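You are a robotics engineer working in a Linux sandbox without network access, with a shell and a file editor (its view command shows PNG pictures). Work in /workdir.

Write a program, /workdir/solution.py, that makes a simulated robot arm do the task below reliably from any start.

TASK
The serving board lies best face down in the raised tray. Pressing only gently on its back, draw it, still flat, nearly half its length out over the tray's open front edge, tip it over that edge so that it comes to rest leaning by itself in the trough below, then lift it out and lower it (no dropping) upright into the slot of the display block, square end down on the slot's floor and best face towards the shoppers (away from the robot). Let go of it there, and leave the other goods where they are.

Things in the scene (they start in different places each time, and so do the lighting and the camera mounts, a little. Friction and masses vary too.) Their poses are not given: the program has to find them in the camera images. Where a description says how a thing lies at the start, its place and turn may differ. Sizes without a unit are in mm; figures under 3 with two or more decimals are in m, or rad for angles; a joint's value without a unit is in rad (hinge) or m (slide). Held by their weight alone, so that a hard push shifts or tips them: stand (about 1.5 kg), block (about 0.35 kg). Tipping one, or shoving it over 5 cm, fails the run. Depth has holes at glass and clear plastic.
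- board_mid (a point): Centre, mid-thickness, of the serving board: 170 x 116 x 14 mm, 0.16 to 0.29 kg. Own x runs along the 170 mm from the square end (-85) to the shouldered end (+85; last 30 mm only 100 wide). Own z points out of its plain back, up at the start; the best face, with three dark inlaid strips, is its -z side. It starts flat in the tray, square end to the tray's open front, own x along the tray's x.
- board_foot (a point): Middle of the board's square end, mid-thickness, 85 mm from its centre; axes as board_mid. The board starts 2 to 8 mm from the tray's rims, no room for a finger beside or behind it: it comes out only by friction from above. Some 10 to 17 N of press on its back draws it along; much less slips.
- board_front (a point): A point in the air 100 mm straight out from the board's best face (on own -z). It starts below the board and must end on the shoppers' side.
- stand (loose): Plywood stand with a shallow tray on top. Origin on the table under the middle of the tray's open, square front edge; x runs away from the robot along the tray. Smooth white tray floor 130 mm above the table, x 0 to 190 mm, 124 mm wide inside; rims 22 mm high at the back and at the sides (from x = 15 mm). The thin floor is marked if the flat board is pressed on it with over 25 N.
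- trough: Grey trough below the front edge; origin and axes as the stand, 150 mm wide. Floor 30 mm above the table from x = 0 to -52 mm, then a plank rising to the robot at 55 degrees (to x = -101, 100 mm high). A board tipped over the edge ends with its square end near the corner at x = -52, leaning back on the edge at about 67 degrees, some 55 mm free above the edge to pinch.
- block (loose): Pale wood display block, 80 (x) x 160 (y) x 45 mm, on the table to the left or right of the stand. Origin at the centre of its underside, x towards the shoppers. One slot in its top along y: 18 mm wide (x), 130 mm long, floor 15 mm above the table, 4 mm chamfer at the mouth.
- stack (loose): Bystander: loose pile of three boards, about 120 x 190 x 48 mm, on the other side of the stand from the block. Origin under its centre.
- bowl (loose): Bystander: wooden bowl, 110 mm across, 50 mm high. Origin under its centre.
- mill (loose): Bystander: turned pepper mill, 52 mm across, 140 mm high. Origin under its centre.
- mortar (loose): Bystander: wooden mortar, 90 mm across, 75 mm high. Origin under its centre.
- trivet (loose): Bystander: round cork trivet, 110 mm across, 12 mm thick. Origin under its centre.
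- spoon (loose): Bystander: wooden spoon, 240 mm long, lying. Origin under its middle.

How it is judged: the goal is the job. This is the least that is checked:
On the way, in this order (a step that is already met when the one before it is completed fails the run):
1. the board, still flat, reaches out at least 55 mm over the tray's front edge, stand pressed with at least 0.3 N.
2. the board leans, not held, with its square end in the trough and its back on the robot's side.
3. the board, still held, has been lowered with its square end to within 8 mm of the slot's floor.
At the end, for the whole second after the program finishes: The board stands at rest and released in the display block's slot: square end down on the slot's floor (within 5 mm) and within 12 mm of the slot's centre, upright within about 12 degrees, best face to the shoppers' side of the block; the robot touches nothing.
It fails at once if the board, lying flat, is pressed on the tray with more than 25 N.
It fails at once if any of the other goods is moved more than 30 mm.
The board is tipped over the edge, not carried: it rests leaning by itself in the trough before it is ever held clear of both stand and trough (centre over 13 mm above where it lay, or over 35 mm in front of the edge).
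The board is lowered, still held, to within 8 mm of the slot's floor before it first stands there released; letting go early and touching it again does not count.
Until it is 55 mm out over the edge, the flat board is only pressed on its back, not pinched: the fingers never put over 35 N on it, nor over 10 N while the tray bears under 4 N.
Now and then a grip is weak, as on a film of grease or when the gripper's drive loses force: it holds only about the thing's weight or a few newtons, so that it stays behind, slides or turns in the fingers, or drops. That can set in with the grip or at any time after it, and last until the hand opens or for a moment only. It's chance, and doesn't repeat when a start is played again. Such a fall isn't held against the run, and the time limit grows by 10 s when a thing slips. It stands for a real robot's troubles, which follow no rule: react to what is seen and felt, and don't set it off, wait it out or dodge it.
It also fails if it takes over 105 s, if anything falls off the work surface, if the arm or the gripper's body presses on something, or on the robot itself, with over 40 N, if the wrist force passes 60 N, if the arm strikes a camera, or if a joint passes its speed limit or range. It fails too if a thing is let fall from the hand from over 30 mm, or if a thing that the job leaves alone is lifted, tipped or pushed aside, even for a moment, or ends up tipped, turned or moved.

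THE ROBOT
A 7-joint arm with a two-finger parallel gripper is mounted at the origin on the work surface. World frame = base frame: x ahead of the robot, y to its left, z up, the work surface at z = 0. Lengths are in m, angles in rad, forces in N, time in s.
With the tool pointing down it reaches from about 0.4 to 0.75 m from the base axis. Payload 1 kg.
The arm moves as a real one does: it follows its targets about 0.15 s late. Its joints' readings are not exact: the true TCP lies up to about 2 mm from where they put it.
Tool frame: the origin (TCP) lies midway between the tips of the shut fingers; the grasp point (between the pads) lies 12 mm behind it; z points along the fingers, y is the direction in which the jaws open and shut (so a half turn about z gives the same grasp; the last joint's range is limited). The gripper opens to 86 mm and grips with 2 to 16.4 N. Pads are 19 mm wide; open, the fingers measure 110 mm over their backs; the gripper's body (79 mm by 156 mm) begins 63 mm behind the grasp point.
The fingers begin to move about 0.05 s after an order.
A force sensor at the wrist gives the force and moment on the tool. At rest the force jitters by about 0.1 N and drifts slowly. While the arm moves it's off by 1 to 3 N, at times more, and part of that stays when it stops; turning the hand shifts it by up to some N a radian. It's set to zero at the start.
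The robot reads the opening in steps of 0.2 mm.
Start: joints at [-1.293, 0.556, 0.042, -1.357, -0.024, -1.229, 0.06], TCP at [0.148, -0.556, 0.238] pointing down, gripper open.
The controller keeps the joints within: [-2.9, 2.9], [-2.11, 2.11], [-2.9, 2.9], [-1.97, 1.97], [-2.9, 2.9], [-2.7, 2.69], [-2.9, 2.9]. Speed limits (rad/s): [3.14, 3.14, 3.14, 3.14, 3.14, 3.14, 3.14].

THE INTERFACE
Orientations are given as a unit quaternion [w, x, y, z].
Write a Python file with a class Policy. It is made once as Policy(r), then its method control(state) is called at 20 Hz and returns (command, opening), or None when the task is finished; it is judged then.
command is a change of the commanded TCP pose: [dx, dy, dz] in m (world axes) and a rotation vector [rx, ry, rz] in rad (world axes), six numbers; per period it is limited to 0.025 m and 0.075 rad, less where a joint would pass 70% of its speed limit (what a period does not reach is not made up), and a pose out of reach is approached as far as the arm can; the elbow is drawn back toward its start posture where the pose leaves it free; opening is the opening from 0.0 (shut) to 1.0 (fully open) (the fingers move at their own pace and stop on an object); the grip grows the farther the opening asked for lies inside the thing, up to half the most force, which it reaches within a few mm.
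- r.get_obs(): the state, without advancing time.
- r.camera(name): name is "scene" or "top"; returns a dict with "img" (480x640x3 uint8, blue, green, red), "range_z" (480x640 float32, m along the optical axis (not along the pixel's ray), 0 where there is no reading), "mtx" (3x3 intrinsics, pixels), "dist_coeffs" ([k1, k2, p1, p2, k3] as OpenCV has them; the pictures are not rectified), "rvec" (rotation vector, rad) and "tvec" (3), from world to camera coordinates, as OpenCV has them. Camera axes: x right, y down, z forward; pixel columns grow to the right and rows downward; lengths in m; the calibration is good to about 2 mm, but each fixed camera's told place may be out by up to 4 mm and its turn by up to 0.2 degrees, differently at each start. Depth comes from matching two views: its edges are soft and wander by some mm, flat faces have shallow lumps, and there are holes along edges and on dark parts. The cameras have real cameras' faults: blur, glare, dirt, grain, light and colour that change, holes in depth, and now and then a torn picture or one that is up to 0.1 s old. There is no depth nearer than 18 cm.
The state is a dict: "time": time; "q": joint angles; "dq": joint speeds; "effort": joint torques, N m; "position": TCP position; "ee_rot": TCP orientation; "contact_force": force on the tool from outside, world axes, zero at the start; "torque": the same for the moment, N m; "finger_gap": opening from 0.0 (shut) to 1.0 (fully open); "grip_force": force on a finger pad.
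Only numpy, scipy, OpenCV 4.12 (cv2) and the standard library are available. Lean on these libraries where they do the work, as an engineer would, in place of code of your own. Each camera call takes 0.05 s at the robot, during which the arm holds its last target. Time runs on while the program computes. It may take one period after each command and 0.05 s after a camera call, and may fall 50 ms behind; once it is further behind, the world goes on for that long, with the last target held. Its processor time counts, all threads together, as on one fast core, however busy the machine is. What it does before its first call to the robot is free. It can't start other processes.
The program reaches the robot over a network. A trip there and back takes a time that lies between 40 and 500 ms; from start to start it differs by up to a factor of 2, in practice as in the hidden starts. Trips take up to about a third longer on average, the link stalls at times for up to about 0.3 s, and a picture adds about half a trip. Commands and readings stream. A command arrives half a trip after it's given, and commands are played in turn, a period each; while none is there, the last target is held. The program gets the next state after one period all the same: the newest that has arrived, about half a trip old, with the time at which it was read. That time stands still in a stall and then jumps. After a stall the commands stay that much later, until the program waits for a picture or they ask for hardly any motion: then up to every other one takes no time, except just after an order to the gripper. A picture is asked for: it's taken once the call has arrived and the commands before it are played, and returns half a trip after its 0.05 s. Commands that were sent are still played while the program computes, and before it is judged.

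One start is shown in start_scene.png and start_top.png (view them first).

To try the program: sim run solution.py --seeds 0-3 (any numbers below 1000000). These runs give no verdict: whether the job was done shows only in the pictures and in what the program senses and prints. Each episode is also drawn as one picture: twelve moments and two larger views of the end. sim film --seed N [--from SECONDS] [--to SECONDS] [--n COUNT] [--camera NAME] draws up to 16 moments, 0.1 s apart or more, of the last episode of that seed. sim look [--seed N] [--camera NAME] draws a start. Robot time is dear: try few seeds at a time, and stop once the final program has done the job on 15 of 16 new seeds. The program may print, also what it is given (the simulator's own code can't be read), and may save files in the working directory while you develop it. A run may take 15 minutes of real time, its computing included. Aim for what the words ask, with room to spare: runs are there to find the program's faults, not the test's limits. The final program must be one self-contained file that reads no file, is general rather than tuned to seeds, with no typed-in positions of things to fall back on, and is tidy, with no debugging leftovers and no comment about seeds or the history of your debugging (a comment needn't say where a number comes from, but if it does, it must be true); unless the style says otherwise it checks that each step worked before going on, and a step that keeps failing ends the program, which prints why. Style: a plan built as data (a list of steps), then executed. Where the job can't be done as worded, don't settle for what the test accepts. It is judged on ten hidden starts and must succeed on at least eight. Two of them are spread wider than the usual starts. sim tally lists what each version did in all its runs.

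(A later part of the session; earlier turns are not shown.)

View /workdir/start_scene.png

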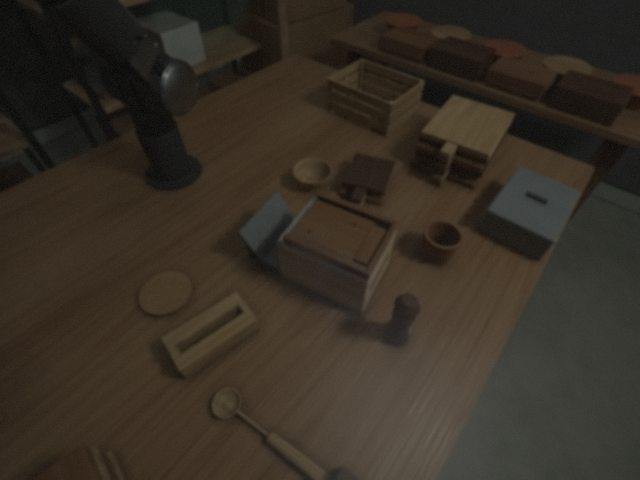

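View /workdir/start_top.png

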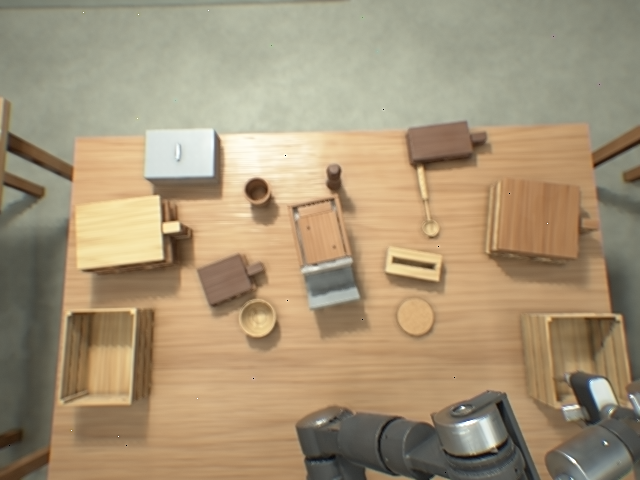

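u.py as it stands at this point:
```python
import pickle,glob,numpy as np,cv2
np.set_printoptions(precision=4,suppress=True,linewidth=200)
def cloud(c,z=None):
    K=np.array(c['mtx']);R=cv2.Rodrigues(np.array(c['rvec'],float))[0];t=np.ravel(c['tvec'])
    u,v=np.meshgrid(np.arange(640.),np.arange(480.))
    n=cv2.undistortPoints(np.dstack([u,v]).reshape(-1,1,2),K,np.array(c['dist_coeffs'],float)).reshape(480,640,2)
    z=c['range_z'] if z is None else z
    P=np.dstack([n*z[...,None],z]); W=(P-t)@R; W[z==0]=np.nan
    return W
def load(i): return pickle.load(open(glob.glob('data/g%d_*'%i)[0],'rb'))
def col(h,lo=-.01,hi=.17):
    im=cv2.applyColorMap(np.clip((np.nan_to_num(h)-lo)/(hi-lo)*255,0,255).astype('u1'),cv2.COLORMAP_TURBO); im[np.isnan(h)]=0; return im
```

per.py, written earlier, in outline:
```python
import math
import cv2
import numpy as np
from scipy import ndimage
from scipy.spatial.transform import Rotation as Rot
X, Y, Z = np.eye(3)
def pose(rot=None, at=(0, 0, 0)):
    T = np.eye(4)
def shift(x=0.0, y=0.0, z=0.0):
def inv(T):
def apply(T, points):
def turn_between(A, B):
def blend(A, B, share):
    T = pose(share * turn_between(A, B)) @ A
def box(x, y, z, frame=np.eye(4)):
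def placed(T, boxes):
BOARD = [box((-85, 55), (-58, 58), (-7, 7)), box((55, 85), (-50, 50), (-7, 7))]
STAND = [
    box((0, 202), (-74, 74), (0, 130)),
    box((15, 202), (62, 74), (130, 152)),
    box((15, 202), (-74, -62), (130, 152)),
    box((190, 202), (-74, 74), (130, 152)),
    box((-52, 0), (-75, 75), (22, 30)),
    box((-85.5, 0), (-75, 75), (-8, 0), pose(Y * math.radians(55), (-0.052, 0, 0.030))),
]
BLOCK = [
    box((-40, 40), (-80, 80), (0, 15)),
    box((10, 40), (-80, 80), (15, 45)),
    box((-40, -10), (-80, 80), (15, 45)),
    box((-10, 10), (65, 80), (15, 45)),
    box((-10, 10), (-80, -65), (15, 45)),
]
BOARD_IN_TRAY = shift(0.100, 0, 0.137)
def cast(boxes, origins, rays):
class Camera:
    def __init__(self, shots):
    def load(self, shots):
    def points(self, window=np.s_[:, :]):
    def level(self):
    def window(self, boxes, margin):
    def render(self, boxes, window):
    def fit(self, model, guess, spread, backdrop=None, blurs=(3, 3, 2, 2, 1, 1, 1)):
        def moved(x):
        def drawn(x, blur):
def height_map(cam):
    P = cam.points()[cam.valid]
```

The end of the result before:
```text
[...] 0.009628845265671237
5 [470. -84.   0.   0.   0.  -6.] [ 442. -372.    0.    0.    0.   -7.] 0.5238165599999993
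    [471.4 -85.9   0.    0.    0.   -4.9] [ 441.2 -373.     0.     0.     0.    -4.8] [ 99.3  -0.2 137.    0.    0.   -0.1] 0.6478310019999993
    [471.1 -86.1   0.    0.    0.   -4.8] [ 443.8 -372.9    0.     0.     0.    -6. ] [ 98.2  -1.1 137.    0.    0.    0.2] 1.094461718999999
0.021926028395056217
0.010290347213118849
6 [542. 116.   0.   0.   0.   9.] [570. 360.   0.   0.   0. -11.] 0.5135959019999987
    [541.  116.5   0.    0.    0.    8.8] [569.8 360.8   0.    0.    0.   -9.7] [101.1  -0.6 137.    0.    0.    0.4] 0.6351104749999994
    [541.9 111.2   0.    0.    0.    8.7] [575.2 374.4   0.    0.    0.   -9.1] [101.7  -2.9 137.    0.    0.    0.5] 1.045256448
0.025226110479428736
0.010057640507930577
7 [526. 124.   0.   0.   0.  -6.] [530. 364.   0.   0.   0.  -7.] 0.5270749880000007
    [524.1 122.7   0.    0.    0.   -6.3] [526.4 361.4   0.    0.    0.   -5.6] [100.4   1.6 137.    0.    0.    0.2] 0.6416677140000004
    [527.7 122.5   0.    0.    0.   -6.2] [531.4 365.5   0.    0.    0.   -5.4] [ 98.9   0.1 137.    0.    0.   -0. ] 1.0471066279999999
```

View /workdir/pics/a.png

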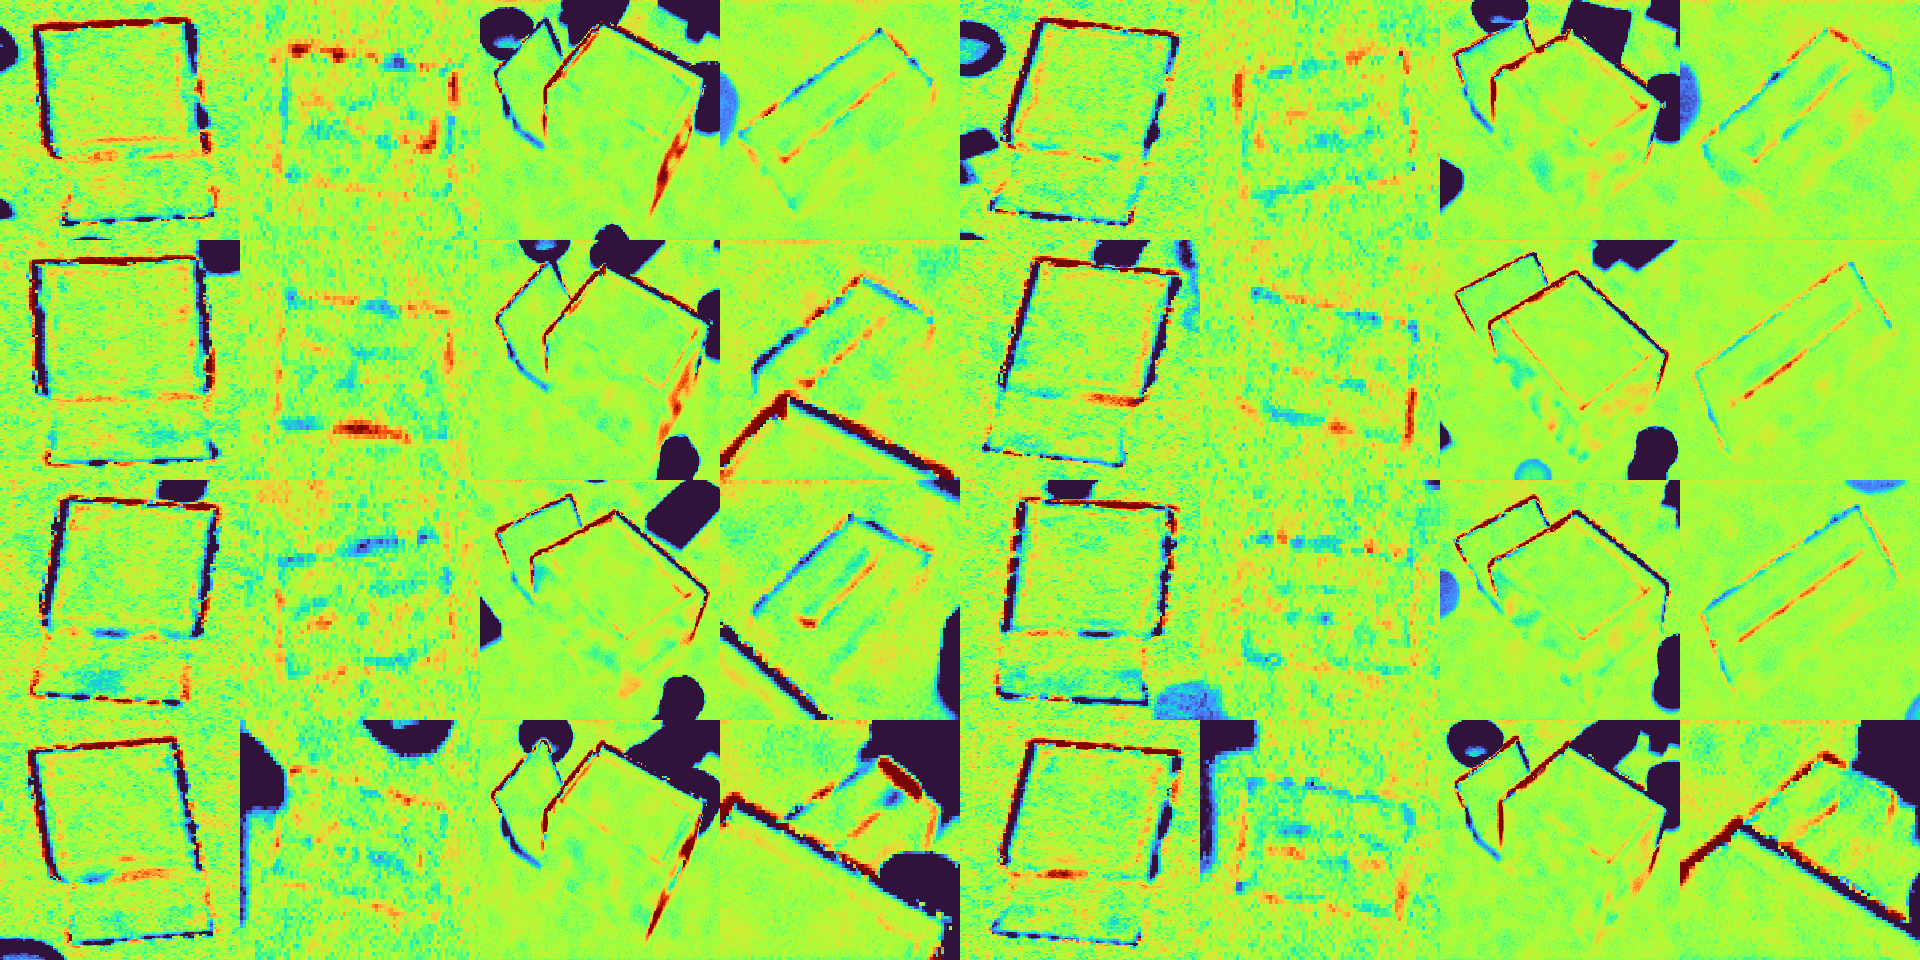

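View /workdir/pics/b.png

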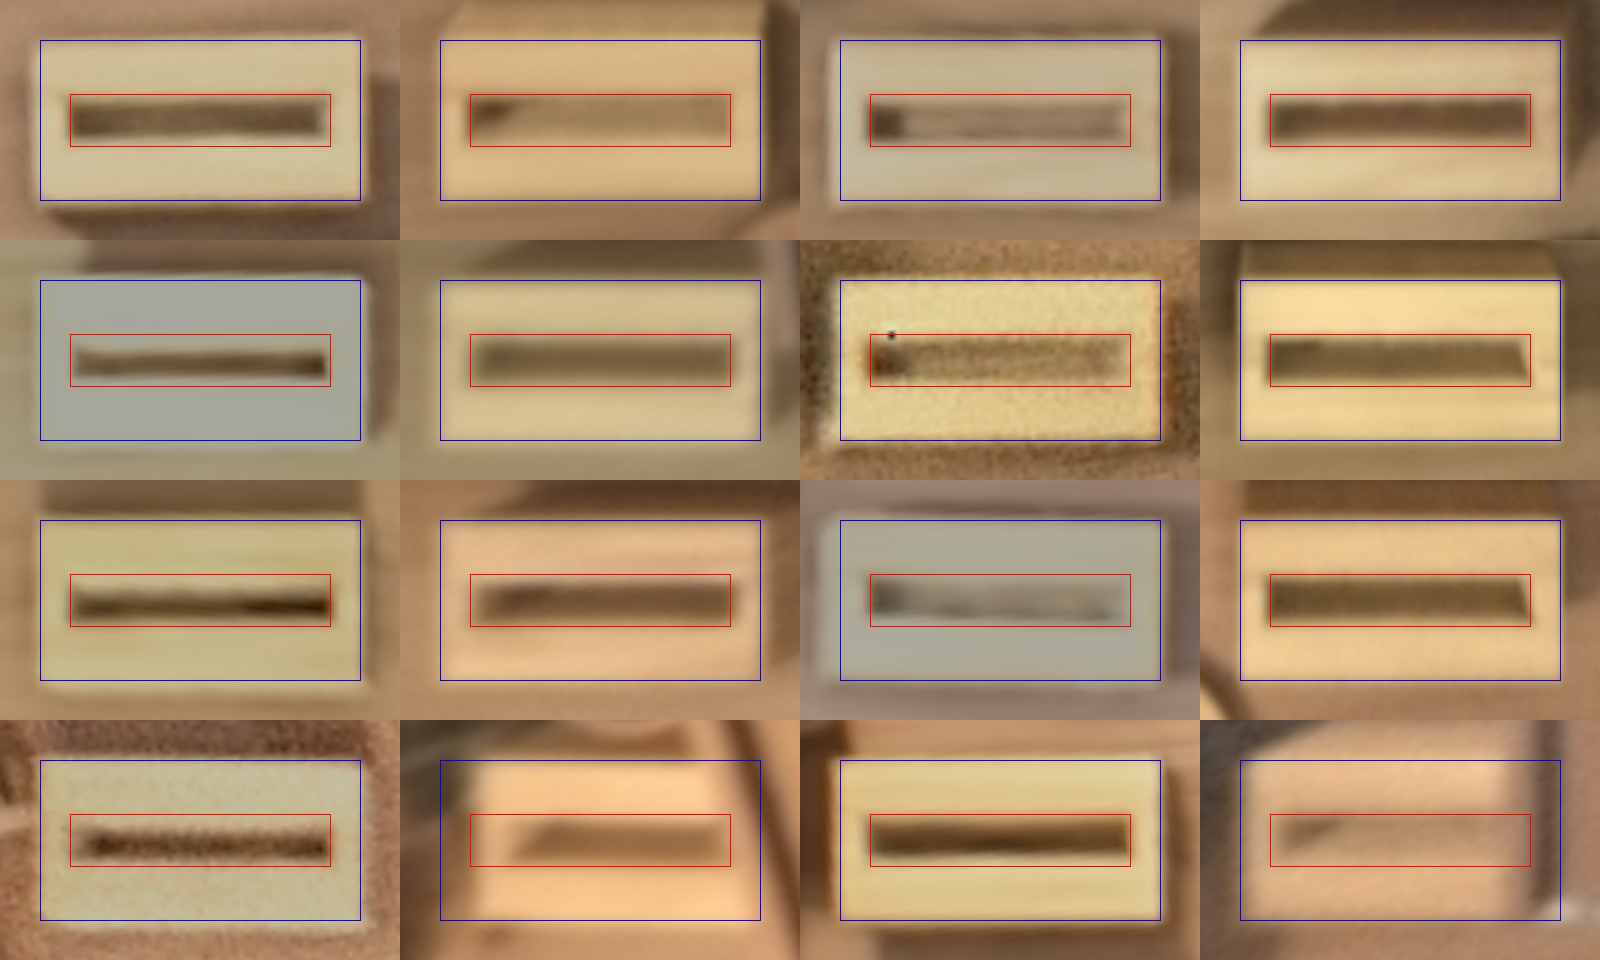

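```bash
cd /workdir; cat > v.py <<'E'
from u import *
from per import *
import per,time
def s(T): return np.r_[T[:3,3]*1000,np.degrees(Rot.from_matrix(T[:3,:3]).as_rotvec())].round(1)
def mk(w,wb,lb,tp=8): return [box((0, 190+w), (-62-w, 62+w), (122, 130)),box((0,lb),(-wb,wb),(0,122)),
    box((15, 190+w), (62, 62+w), (130, 152)),
    box((15, 190+w), (-62-w, -62), (130, 152)),
    box((190, 190+w), (-62, 62), (130, 152)),
    box((-52, 0), (-75, 75), (22, 30)),
    box((-85.5, 0), (-75, 75), (-tp, 0), pose(Y * math.radians(55), (-0.052, 0, 0.030)))]+placed(BOARD_IN_TRAY,BOARD)
D=[]
for i in range(8):
    d=load(i);cs=[Camera(d[n]) for n in('top','scene')]
    D.append((cs,search(height_map(cs[0]),mk(10,72,200),.232,np.radians(np.arange(-15,16,3)))))
for a in [(12,74,202),(10,72,200),(8,70,198),(10,70,198),(10,74,200),(10,72,196),(10,72,200,12),(10,72,200,5)]:
    M=mk(*a);co=[];df=[]
    for cs,S in D:
        F=[c.fit(M,S,[.02,.02,0,0,0,.1]) for c in cs];co.append([np.minimum(c.dbg[2]**2,4).mean() for c in cs]);df.append(s(inv(F[0])@F[1]))
    print(a,np.mean(co,0),np.mean(df,0),np.std(df,0))
E
python3 -W ignore v.py | grep '('
```

```text
(12, 74, 202) [0.5368 0.9214] [-0.4    -1.6375  0.      0.      0.      0.1375] [2.2935 2.2203 0.     0.     0.     0.1317]
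(10, 72, 200) [0.6306 0.9482] [ 0.575  -3.3875  0.      0.      0.     -0.0625] [2.2482 2.2718 0.     0.     0.     0.1409]
(8, 70, 198) [0.7523 1.0925] [ 1.5875 -5.7     0.      0.      0.     -0.4625] [2.3149 2.2782 0.     0.     0.     0.2643]
(10, 70, 198) [0.6532 1.1376] [ 1.45   -4.6125  0.      0.      0.     -0.2375] [2.2661 2.3656 0.     0.     0.     0.1654]
(10, 74, 200) [0.5901 0.9586] [ 0.525  -1.9875  0.      0.      0.      0.0375] [2.2465 2.3561 0.     0.     0.     0.1317]
(10, 72, 196) [0.6307 1.1417] [ 1.8625 -3.35    0.      0.      0.     -0.1   ] [2.4387 2.2666 0.     0.     0.     0.1581]
(10, 72, 200, 12) [0.631 0.953] [ 0.175  -3.3625  0.      0.      0.     -0.1   ] [2.2118 2.2649 0.     0.     0.     0.1658]
(10, 72, 200, 5) [0.6857 0.9519] [ 0.6625 -3.475   0.      0.      0.     -0.025 ] [2.2237 2.2359 0.     0.     0.     0.1714]
```

```bash
cd /workdir; cat per.py > e1.py; cat >> e1.py <<'E'
import pickle
DOWN=np.eye(4);DOWN[:3,:3]=np.diag([1,-1,-1.])
class Policy:
    def __init__(s,r):
        s.r=r;s.st=r.get_obs();s.cmd=s.tcp();s.open=1.;s.log=[];s.g=s.run();s.tag='';s.shots=[]
    def tcp(s):
        return pose(Rot.from_quat(np.roll(s.st['ee_rot'],-1)).as_rotvec(),s.st['position'])
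    def control(s,st):
        s.st=st;old=s.cmd.copy()
        try: next(s.g)
        except StopIteration:
            pickle.dump((s.log,s.shots),open('data/e1.pkl','wb'));return None
        s.log.append((s.tag,st,s.cmd.copy()))
        return np.r_[s.cmd[:3,3]-old[:3,3],turn_between(old,s.cmd)],s.open
    def move(s,T,v=.2,w=.8):
        A=s.cmd;n=max(4,int(1.5*20*max(np.linalg.norm(T[:3,3]-A[:3,3])/v,np.linalg.norm(turn_between(A,T))/w)))
        for i in range(1,n+1):
            u=i/n;s.cmd=blend(A,T,u*u*(3-2*u));yield
    def wait(s,n):
        for i in range(n): yield
    def snap(s): s.shots.append((s.tag,s.st,{n:[s.r.camera(n) for _ in range(2)] for n in('top','scene')}))
    def run(s):
        cs=[Camera([s.r.camera(n) for _ in range(3)]) for n in('top','scene')]
        M=STAND+placed(BOARD_IN_TRAY,BOARD)
        S=search(height_map(cs[0]),M,.232,np.radians(np.arange(-45,46,3)))
        S=blend(*[c.fit(M,S,[.02,.02,0,0,0,.1]) for c in cs],.5);print(S)
        s.tag='up';s.open=0
        yield from s.move(shift(z=.06)@s.cmd);
        s.tag='go'
        yield from s.move(S@shift(.135,0,.27)@DOWN,.3)
        yield from s.move(S@shift(.135,0,.16)@DOWN)
        yield from s.wait(20);s.snap();f0=s.st['contact_force'][2]
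        s.tag='down'
        while s.st['contact_force'][2]-f0<3:
            s.cmd=shift(z=-.00025)@s.cmd;yield
        yield from s.wait(15)
        s.tag='press'
        while s.st['contact_force'][2]-f0<12:
            s.cmd=shift(z=-.0002)@s.cmd;yield from s.wait(5)
        s.tag='drag'
        for i in range(90):
            e=s.st['contact_force'][2]-f0-13.5
            s.cmd=shift(*(-.001*S[:2,0]),np.clip(e*.00001,-.0001,.0001))@s.cmd;yield
        yield from s.wait(15)
        s.tag='lift'
        yield from s.move(shift(z=.01)@s.cmd,.01)
        yield from s.move(shift(z=.04)@s.cmd)
        yield from s.wait(15);s.snap()
E
sim run e1.py --seeds 0; cat > l.py <<'E'
from u import *
from per import *
log,sh=pickle.load(open('data/e1.pkl','rb'))
for i,(tag,st,c) in enumerate(log):
    if i%4==0:
        T=pose(Rot.from_quat(np.roll(st['ee_rot'],-1)).as_rotvec(),st['position'])
        print(i,tag,'%.2f'%st['time'],(c[:3,3]*1000).round(1),((st['position']-c[:3,3])*1000).round(1),np.degrees(turn_between(c,T)).round(1),st['contact_force'].round(1),st['q'].round(2) if i%20==0 else '')
E
python3 l.py; ls pics
```

```text
seed 0: ran (26.47 s, 0.32 s of it while the program computed)
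  peaks (forces smoothed over 0.04 s; joint_speed as a share of its limit): {'wrist_N': 19.87, 'joint_speed': 0.17}
  printed:
    0.02312645674197689
    [[ 0.98619491  0.16558864  0.          0.50133624]
     [-0.16558864  0.98619491  0.          0.11458145]
     [ 0.          0.          1.          0.        ]
     [ 0.          0.          0.          1.        ]]
seed 0 drawn, picture: /workdir/pics/film_9_0.png
1 run
0 up 0.00 [ 148.4 -551.8  238. ] [ 0.   0.  -2.6] [0. 0. 0.] [0. 0. 0.] [-1.29  0.56  0.04 -1.37 -0.02 -1.23  0.06]
4 up 2.26 [ 148.4 -551.8  276.5] [  0.1   0.  -41. ] [-0. -0.  0.] [ 0.2  0.2 -0.2] 
8 go 2.44 [ 148.7 -551.5  295.5] [ -0.7   1.4 -54.5] [ 0.3  0.1 -0. ] [-0.1  0.9 -2. ] 
12 go 2.67 [ 153.9 -544.6  295.2] [ -5.3  -8.9 -11.8] [-0.3 -0.  -0.7] [0.  0.2 0.5] 
16 go 2.87 [ 165.5 -529.2  294.6] [-16.3 -23.7   1.6] [-0.3 -0.  -2.2] [-0.2 -0.1 -0.1] 
20 go 3.07 [ 182.8 -506.3  293.7] [-30.1 -41.6   5.8] [-0.6 -0.  -4. ] [-0.3 -0.   0.3] [-1.29  0.5   0.06 -1.27 -0.03 -1.37  0.06]
24 go 3.26 [ 204.9 -476.9  292.5] [-40.2 -55.6   5.5] [-0.5  0.  -5.3] [0.1 0.1 0.1] 
28 go 3.43 [ 231.3 -442.   291.1] [-51.  -70.6   6.3] [-0.6  0.1 -6.7] [-0.4  0.1  0.5] 
32 go 3.67 [ 261.2 -402.4  289.6] [-54.2 -74.9   6.9] [-0.6  0.  -7.2] [-1.1 -0.3 -0.1] 
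36 go 3.87 [ 293.7 -359.3  287.9] [-61.1 -84.3   7.5] [-0.6 -0.  -8.1] [-0.2  0.2 -0.4] 
40 go 4.07 [ 328.3 -313.4  286. ] [-65.2 -90.3   8. ] [-0.6 -0.2 -8.8] [-0.8 -0.4  1.1] [-1.    0.31  0.08 -1.58 -0.03 -1.25  0.12]
44 go 4.28 [ 364.2 -265.9  284.2] [-66.4 -92.1   8.2] [-0.5 -0.4 -9.1] [-0.8 -0.2  0.7] 
48 go 4.43 [ 400.6 -217.7  282.3] [ -75.5 -104.1    8.8] [ -0.4  -0.4 -10.3] [-1.9  0.1 -0.1] 
52 go 4.67 [ 436.8 -169.7  280.4] [-70.2 -96.9   8.7] [-0.4 -0.5 -9.6] [-1.4 -1.1 -0.6] 
56 go 4.83 [ 472.1 -122.9  278.5] [ -75.8 -103.4    9.9] [ -0.4  -0.6 -10.3] [-1.5 -0.4 -0.4] 
60 go 5.07 [505.8 -78.3 276.7] [-69.3 -91.6   9.9] [-0.4 -0.7 -9.1] [-1.7 -1.  -1.2] [-0.5   0.25  0.23 -1.68 -0.06 -1.21  0.38]
64 go 5.27 [537.  -36.9 275.1] [-65.6 -86.6   9.7] [-0.4 -0.7 -8.5] [-1.6 -1.4 -0.1] 
68 go 5.46 [565.2   0.5 273.6] [-61.8 -81.5   9.5] [-0.3 -0.7 -8. ] [-3.  -0.8  0.2] 
72 go 5.67 [589.6  32.8 272.4] [-52.6 -69.2   8.9] [-0.3 -0.7 -6.7] [-2.  -0.5  0.5] 
76 go 5.86 [609.4  59.  271.3] [-46.8 -61.4   8.5] [-0.2 -0.7 -5.9] [-2.7 -1.1 -0. ] 
80 go 6.07 [624.   78.3 270.6] [-36.2 -47.2   7.7] [-0.2 -0.7 -4.4] [-2.8 -0.3  0.4] [-0.12  0.5   0.35 -1.33 -0.18 -1.33  0.5 ]
84 go 6.25 [632.5  89.6 270.1] [-26.6 -34.4   6.9] [-0.2 -0.6 -3.2] [-3.4 -1.1  0.1] 
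88 go 6.47 [634.5  92.2 268.8] [-13.1 -16.2   7.2] [-0.2 -0.6 -1.5] [-3.7 -1.2  0. ] 
92 go 6.66 [634.5  92.2 244.5] [-3.6 -4.  29.4] [-0.  -0.5 -0.2] [-2.4 -1.  -0.1] 
96 go 6.87 [634.5  92.2 204.7] [-0.2 -4.4 65.9] [-0.4 -0.5  0. ] [-3.9 -1.5  0.4] 
100 go 7.07 [634.5  92.2 170.2] [ 2.  -3.6 76. ] [-0.2 -0.8 -0. ] [-3.3 -1.2  0.4] [ 0.01  0.65  0.31 -1.17 -0.2  -1.34  0.48]
104 go 7.26 [634.5  92.2 160. ] [ 1.9 -3.8 48.9] [-0.2 -0.7 -0. ] [-3.3 -0.7 -0.3] 
108 go 7.47 [634.5  92.2 160. ] [ 1.1 -3.7 13.3] [-0.2 -0.5 -0. ] [-3.1 -0.8 -0.6] 
112 go 7.67 [634.5  92.2 160. ] [ 0.7 -3.7  4.5] [-0.2 -0.5 -0. ] [-3.  -1.  -0.5] 
116 go 7.87 [634.5  92.2 160. ] [-0.2 -3.7  3.4] [-0.2 -0.5 -0. ] [-3.  -1.2  0.1] 
120 go 8.07 [634.5  92.2 160. ] [-1.6 -3.9  2.1] [-0.3 -0.3  0. ] [-3.1 -1.   0.1] [ 0.06  0.72  0.22 -1.28 -0.16 -1.15  0.46]
124 down 8.26 [634.5  92.2 159.8] [-1.5 -3.9  2.3] [-0.2 -0.3 -0. ] [-2.7 -1.2  0.1] 
128 down 9.68 [634.5  92.2 158.8] [-0.1 -3.8  4.3] [-0.2 -0.5 -0. ] [-3.  -1.2 -0.1] 
132 down 9.87 [634.5  92.2 157.8] [-0.1 -3.7  4.9] [-0.2 -0.5 -0. ] [-3.1 -1.2 -0.2] 
136 down 10.07 [634.5  92.2 156.8] [-0.2 -3.6  4.7] [-0.2 -0.4 -0. ] [-3.1 -1.3  0.1] 
140 down 10.28 [634.5  92.2 155.8] [-0.2 -3.7  4.8] [-0.2 -0.5 -0. ] [-2.9 -1.1 -0. ] [ 0.09  0.73  0.17 -1.26 -0.13 -1.15  0.44]
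144 down 10.47 [634.5  92.2 154.8] [-0.2 -3.7  4.9] [-0.2 -0.5 -0. ] [-2.8 -0.9  0.2] 
148 down 10.67 [634.5  92.2 153.8] [-0.1 -3.7  4.9] [-0.2 -0.5 -0. ] [-2.9 -1.2  0.2] 
152 down 10.86 [634.5  92.2 152.8] [-0.1 -3.7  5. ] [-0.2 -0.5 -0. ] [-3.  -1.2  0.1] 
156 down 11.07 [634.5  92.2 151.8] [-0.1 -3.7  4.9] [-0.2 -0.5 -0. ] [-3.3 -1.1 -0.2] 
160 down 11.27 [634.5  92.2 150.8] [-0.1 -3.8  5. ] [-0.2 -0.5 -0. ] [-3.2 -1.1 -0. ] [ 0.1   0.74  0.14 -1.26 -0.11 -1.14  0.42]
164 down 11.47 [634.5  92.2 149.8] [-0.1 -3.7  4.9] [-0.2 -0.5 -0. ] [-3.1 -1.2 -0.4] 
168 down 11.68 [634.5  92.2 148.8] [-0.1 -3.7  4.9] [-0.2 -0.5 -0. ] [-3.2 -1.5  0.1] 
172 down 11.85 [634.5  92.2 147.8] [-0.1 -3.7  5.1] [-0.2 -0.5 -0. ] [-3.2 -1.3  0.1] 
176 down 12.07 [634.5  92.2 146.8] [-0.1 -3.7  4.9] [-0.2 -0.5 -0. ] [-3.  -1.  -0.1] 
180 down 12.28 [634.5  92.2 145.8] [-0.1 -3.7  4.9] [-0.2 -0.5 -0. ] [-3.  -1.2 -0.1] [ 0.11  0.75  0.12 -1.26 -0.1  -1.13  0.41]
184 down 12.47 [634.5  92.2 144.8] [-0.  -3.7  5.1] [-0.2 -0.5 -0. ] [-3.1 -0.8  0.1] 
188 down 12.65 [634.5  92.2 143.8] [ 0.1 -3.7  5.2] [-0.2 -0.5 -0. ] [-2.9 -1.1  0.2] 
192 down 12.88 [634.5  92.2 142.8] [ 0.2 -3.7  5.2] [-0.2 -0.5 -0. ] [-3.1 -0.9  0.1] 
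196 down 13.07 [634.5  92.2 141.8] [ 0.4 -3.7  5.3] [-0.2 -0.5 -0. ] [-2.8 -1.2 -0.2] 
200 down 13.28 [634.5  92.2 140.8] [ 0.6 -3.6  5.4] [-0.2 -0.6 -0. ] [-3.1 -1.2 -0.3] [ 0.12  0.76  0.11 -1.26 -0.09 -1.12  0.4 ]
204 down 13.47 [634.5  92.2 139.7] [ 0.7 -3.6  5.6] [-0.2 -0.6 -0. ] [-3.2 -0.9 -0.1] 
208 down 13.68 [634.5  92.2 138.7] [ 1.  -3.6  5.7] [-0.2 -0.6 -0. ] [-3.1 -1.1  0. ] 
212 down 13.88 [634.5  92.2 138. ] [ 1.  -3.6  6.2] [-0.2 -0.7 -0. ] [-3.3 -0.9  3.5] 
216 down 14.05 [634.5  92.2 138. ] [ 1.  -3.6  6.1] [-0.2 -0.7 -0. ] [-4.2 -0.6  7.1] 
220 down 14.28 [634.5  92.2 138. ] [ 1.  -3.6  6.1] [-0.2 -0.7 -0. ] [-4.5 -0.7  8.9] [ 0.13  0.76  0.1  -1.26 -0.08 -1.11  0.4 ]
224 down 14.47 [634.5  92.2 138. ] [ 1.  -3.6  6.1] [-0.2 -0.7 -0. ] [-4.4 -0.7  9.1] 
228 press 14.67 [634.5  92.2 137.8] [ 1.  -3.6  6.3] [-0.2 -0.7 -0. ] [-4.3 -0.7  9.5] 
232 press 14.88 [634.5  92.2 137.6] [ 1.  -3.6  6.5] [-0.2 -0.7 -0. ] [-4.2 -0.5  9.6] 
236 press 15.07 [634.5  92.2 137.6] [ 1.  -3.6  6.5] [-0.2 -0.7 -0. ] [-4.2 -0.5 10.2] 
240 press 15.28 [634.5  92.2 137.4] [ 1.  -3.6  6.7] [-0.2 -0.7 -0. ] [-4.1 -0.4 10.8] [ 0.13  0.76  0.09 -1.26 -0.08 -1.11  0.4 ]
244 press 15.47 [634.5  92.2 137.2] [ 1.  -3.6  6.9] [-0.2 -0.8 -0. ] [-4.3 -0.5 11.3] 
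248 press 15.67 [634.5  92.2 137. ] [ 1.  -3.6  7.1] [-0.2 -0.8 -0. ] [-4.5 -0.4 11.7] 
252 drag 15.87 [633.5  92.4 137. ] [ 2.  -3.8  7.1] [-0.2 -0.8 -0. ] [-4.5 -0.3 12.2] 
256 drag 16.08 [629.5  93.1 136.9] [ 6.  -4.4  7.1] [-0.2 -0.8  0. ] [-4.6 -0.6 12.6] 
260 drag 16.26 [625.6  93.7 136.9] [ 9.9 -5.1  7.1] [-0.2 -0.9 -0. ] [-4.7 -0.4 15.2] [ 0.13  0.76  0.09 -1.26 -0.07 -1.11  0.39]
264 drag 16.40 [621.7  94.4 137.2] [13.8 -5.7  6.8] [-0.3 -1.1  0. ] [-4.2 -0.8 20.2] 
268 drag 16.68 [617.7  95.  137.3] [17.  -6.4  6.8] [-0.3 -1.8 -0. ] [ 1.3 -1.1 16.5] 
272 drag 16.88 [613.8  95.7 137.4] [16.6 -6.9  6.7] [-0.3 -1.7 -0. ] [ 1.3 -1.5 15.9] 
276 drag 17.07 [609.8  96.4 137.5] [16.7 -7.1  6.6] [-0.4 -1.7  0. ] [ 1.1 -2.  15.6] 
280 drag 17.27 [605.9  97.  137.5] [16.4 -7.1  6.5] [-0.4 -1.7  0. ] [ 1.1 -1.7 15.4] [ 0.15  0.73  0.07 -1.33 -0.06 -1.06  0.4 ]
284 drag 17.48 [601.9  97.7 137.6] [16.4 -7.1  6.5] [-0.4 -1.6  0.1] [ 1.1 -1.5 15. ] 
288 drag 17.68 [598.   98.4 137.7] [16.3 -7.1  6.4] [-0.4 -1.6  0.1] [ 0.7 -1.7 15. ] 
292 drag 17.88 [594.   99.  137.7] [16.1 -7.1  6.3] [-0.4 -1.6  0.1] [ 0.9 -1.7 14.9] 
296 drag 18.07 [590.1  99.7 137.8] [16.2 -7.   6.3] [-0.4 -1.6  0.1] [ 1.  -1.6 15.1] 
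300 drag 18.25 [586.1 100.3 137.8] [16.6 -7.1  6.2] [-0.4 -1.6  0.1] [ 0.5 -2.1 14.8] [ 0.17  0.7   0.05 -1.39 -0.05 -1.03  0.4 ]
304 drag 18.38 [582.2 101.  137.9] [18.1 -7.3  6.2] [-0.4 -1.6  0.1] [ 0.8 -1.7 15.1] 
308 drag 18.67 [578.3 101.7 137.9] [16.7 -7.   6.1] [-0.3 -1.6  0.1] [ 0.7 -1.9 14.4] 
312 drag 18.85 [574.3 102.3 138. ] [17.5 -7.1  6.1] [-0.3 -1.6  0.1] [ 0.8 -1.8 14.5] 
316 drag 19.07 [570.4 103.  138. ] [16.9 -7.   6. ] [-0.3 -1.6  0.1] [ 0.7 -2.2 14.2] 
320 drag 19.27 [566.4 103.7 138. ] [16.9 -6.9  6. ] [-0.3 -1.6  0.1] [ 0.4 -1.8 14.3] [ 0.19  0.67  0.03 -1.46 -0.04 -0.99  0.4 ]
324 drag 19.47 [562.5 104.3 138. ] [17.1 -6.9  6. ] [-0.3 -1.5  0.1] [ 0.4 -1.9 14.2] 
328 drag 19.67 [558.5 105.  138.1] [17.  -6.9  6. ] [-0.3 -1.5  0.1] [ 0.5 -1.5 14. ] 
332 drag 19.88 [554.6 105.6 138.1] [16.8 -6.8  5.9] [-0.3 -1.5  0.1] [ 0.3 -2.1 13.9] 
336 drag 20.06 [550.6 106.3 138.1] [17.1 -6.8  5.9] [-0.3 -1.5  0.1] [ 0.9 -1.9 13.9] 
340 drag 20.28 [546.7 107.  138.1] [16.6 -6.7  5.9] [-0.3 -1.5  0.1] [ 0.5 -2.1 14.1] [ 0.22  0.63  0.01 -1.52 -0.02 -0.96  0.4 ]
344 drag 20.48 [545.7 107.1 138.1] [13.8 -6.2  5.9] [-0.3 -1.5  0.1] [ 0.7 -1.8 13.9] 
348 drag 20.68 [545.7 107.1 138.1] [ 9.8 -5.5  5.9] [-0.3 -1.5  0.1] [ 0.8 -1.8 13.4] 
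352 drag 20.88 [545.7 107.1 138.1] [ 8.4 -5.2  5.9] [-0.3 -1.5  0.1] [ 0.7 -2.  13.9] 
356 drag 21.07 [545.7 107.1 138.1] [ 8.4 -5.2  5.9] [-0.3 -1.5  0.1] [ 0.8 -1.7 13.4] 
360 lift 21.27 [545.7 107.1 138.6] [ 8.4 -5.2  5.4] [-0.3 -1.5  0.1] [ 0.9 -1.6 13.4] [ 0.23  0.62  0.   -1.55 -0.02 -0.95  0.41]
364 lift 21.47 [545.7 107.1 139.9] [ 8.1 -5.1  4.1] [-0.3 -1.5  0.1] [ 0.3 -1.8 13.1] 
368 lift 21.66 [545.7 107.1 141.6] [ 8.  -5.1  2.4] [-0.3 -1.5  0. ] [ 0.4 -1.5 13.2] 
372 lift 21.88 [545.7 107.1 143.6] [ 6.7 -4.9  0.4] [-0.3 -1.3  0. ] [-0.2 -2.  10.6] 
376 lift 22.07 [545.7 107.1 145.5] [ 4.5 -4.6 -1.5] [-0.3 -1.  -0. ] [-0.8 -1.5  7.9] 
380 lift 22.15 [545.7 107.1 147.1] [ 3.6 -4.5 -3. ] [-0.3 -0.9 -0. ] [-1.2 -1.2  6.4] [ 0.23  0.62  0.   -1.55 -0.01 -0.96  0.41]
384 lift 22.47 [545.7 107.1 148. ] [-2.1 -4.  -3.7] [-0.3 -0.  -0. ] [-3.6 -1.1 -0.5] 
388 lift 22.68 [545.7 107.1 158.5] [ -2.1  -4.  -11.2] [-0.2 -0.2 -0. ] [-3.  -1.5 -0.1] 
392 lift 22.86 [545.7 107.1 188.1] [ -1.8  -3.8 -38.9] [-0.2 -0.3 -0. ] [-2.6 -0.8 -0.2] 
396 lift 23.07 [545.7 107.1 188.1] [ -2.3  -3.8 -32.7] [-0.3 -0.1 -0. ] [-3.9 -1.2 -0.6] 
400 lift 23.26 [545.7 107.1 188.1] [ 0.7 -3.4 -2.7] [-0.2 -0.7 -0. ] [-3.2 -1.1  1.3] [ 0.23  0.57  0.   -1.51 -0.01 -1.06  0.41]
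404 lift 23.43 [545.7 107.1 188.1] [-0.9 -3.7  2.3] [-0.2 -0.4 -0.1] [-3.1 -1.   0. ] 
S.png
T.png
a.png
b.png
film_9_0.png
```

View /workdir/pics/film_9_0.png

```bash
cd /workdir; cat > v.py <<'E'
from u import *
from per import *
log,sh=pickle.load(open('data/e1.pkl','rb'))
rows=[]
for tag,st,d in sh:
    r=[]
    for n,sl in(('top',np.s_[130:330,180:420]),('scene',np.s_[100:320,260:524])):
        c=d[n][0];W=cloud(c)
        r+=[cv2.resize(x[sl],(480,400),interpolation=cv2.INTER_CUBIC) for x in (c['img'],col(W[...,2],0,.3))]
    rows.append(np.hstack(r))
cv2.imwrite('pics/a.png',np.vstack(rows))
# kinematics
from scipy.optimize import least_squares
Q=np.array([l[1]['q'] for l in log])[::5];P=np.array([l[1]['position'] for l in log])[::5]
def fk(q,p,sg):
    T=shift(z=p[0])
    for k,(ax,L) in enumerate(zip((Z,Y,Z,Y,Z,Y,Z),(0,0,p[1],0,p[2],0,p[3]))): T=T@pose(ax*q[k]*sg[k])@shift(z=L)
    return T
for sg in ([1,1,1,-1,1,-1,1],):
    r=least_squares(lambda p:np.ravel([fk(q,p,sg)[:3,3] for q in Q]-P),[.3,.4,.4,.3]);print(r.x,np.abs(r.fun).max(),fk(Q[0],r.x,sg))
E
python3 v.py
```

View /workdir/pics/a.png

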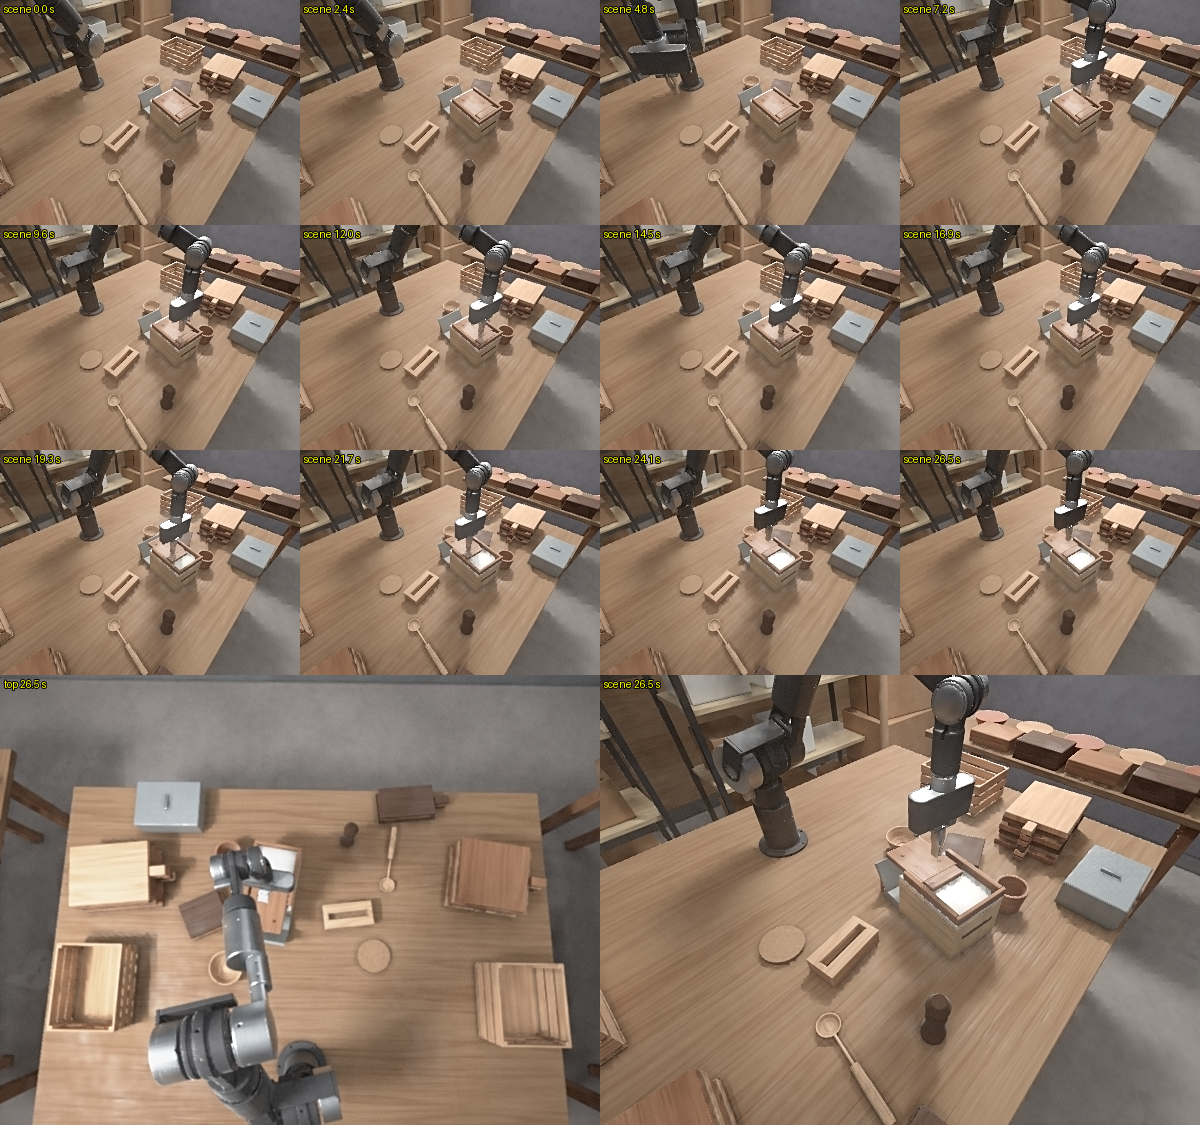

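```text
[1.1038 0.4747 0.337  1.1585] 0.029677605286359987 [[-0.2584  0.966  -0.0001  0.1688]
 [ 0.966   0.2584  0.0089 -0.5308]
 [ 0.0087  0.0022 -1.      0.233 ]
 [ 0.      0.      0.      1.    ]]
```

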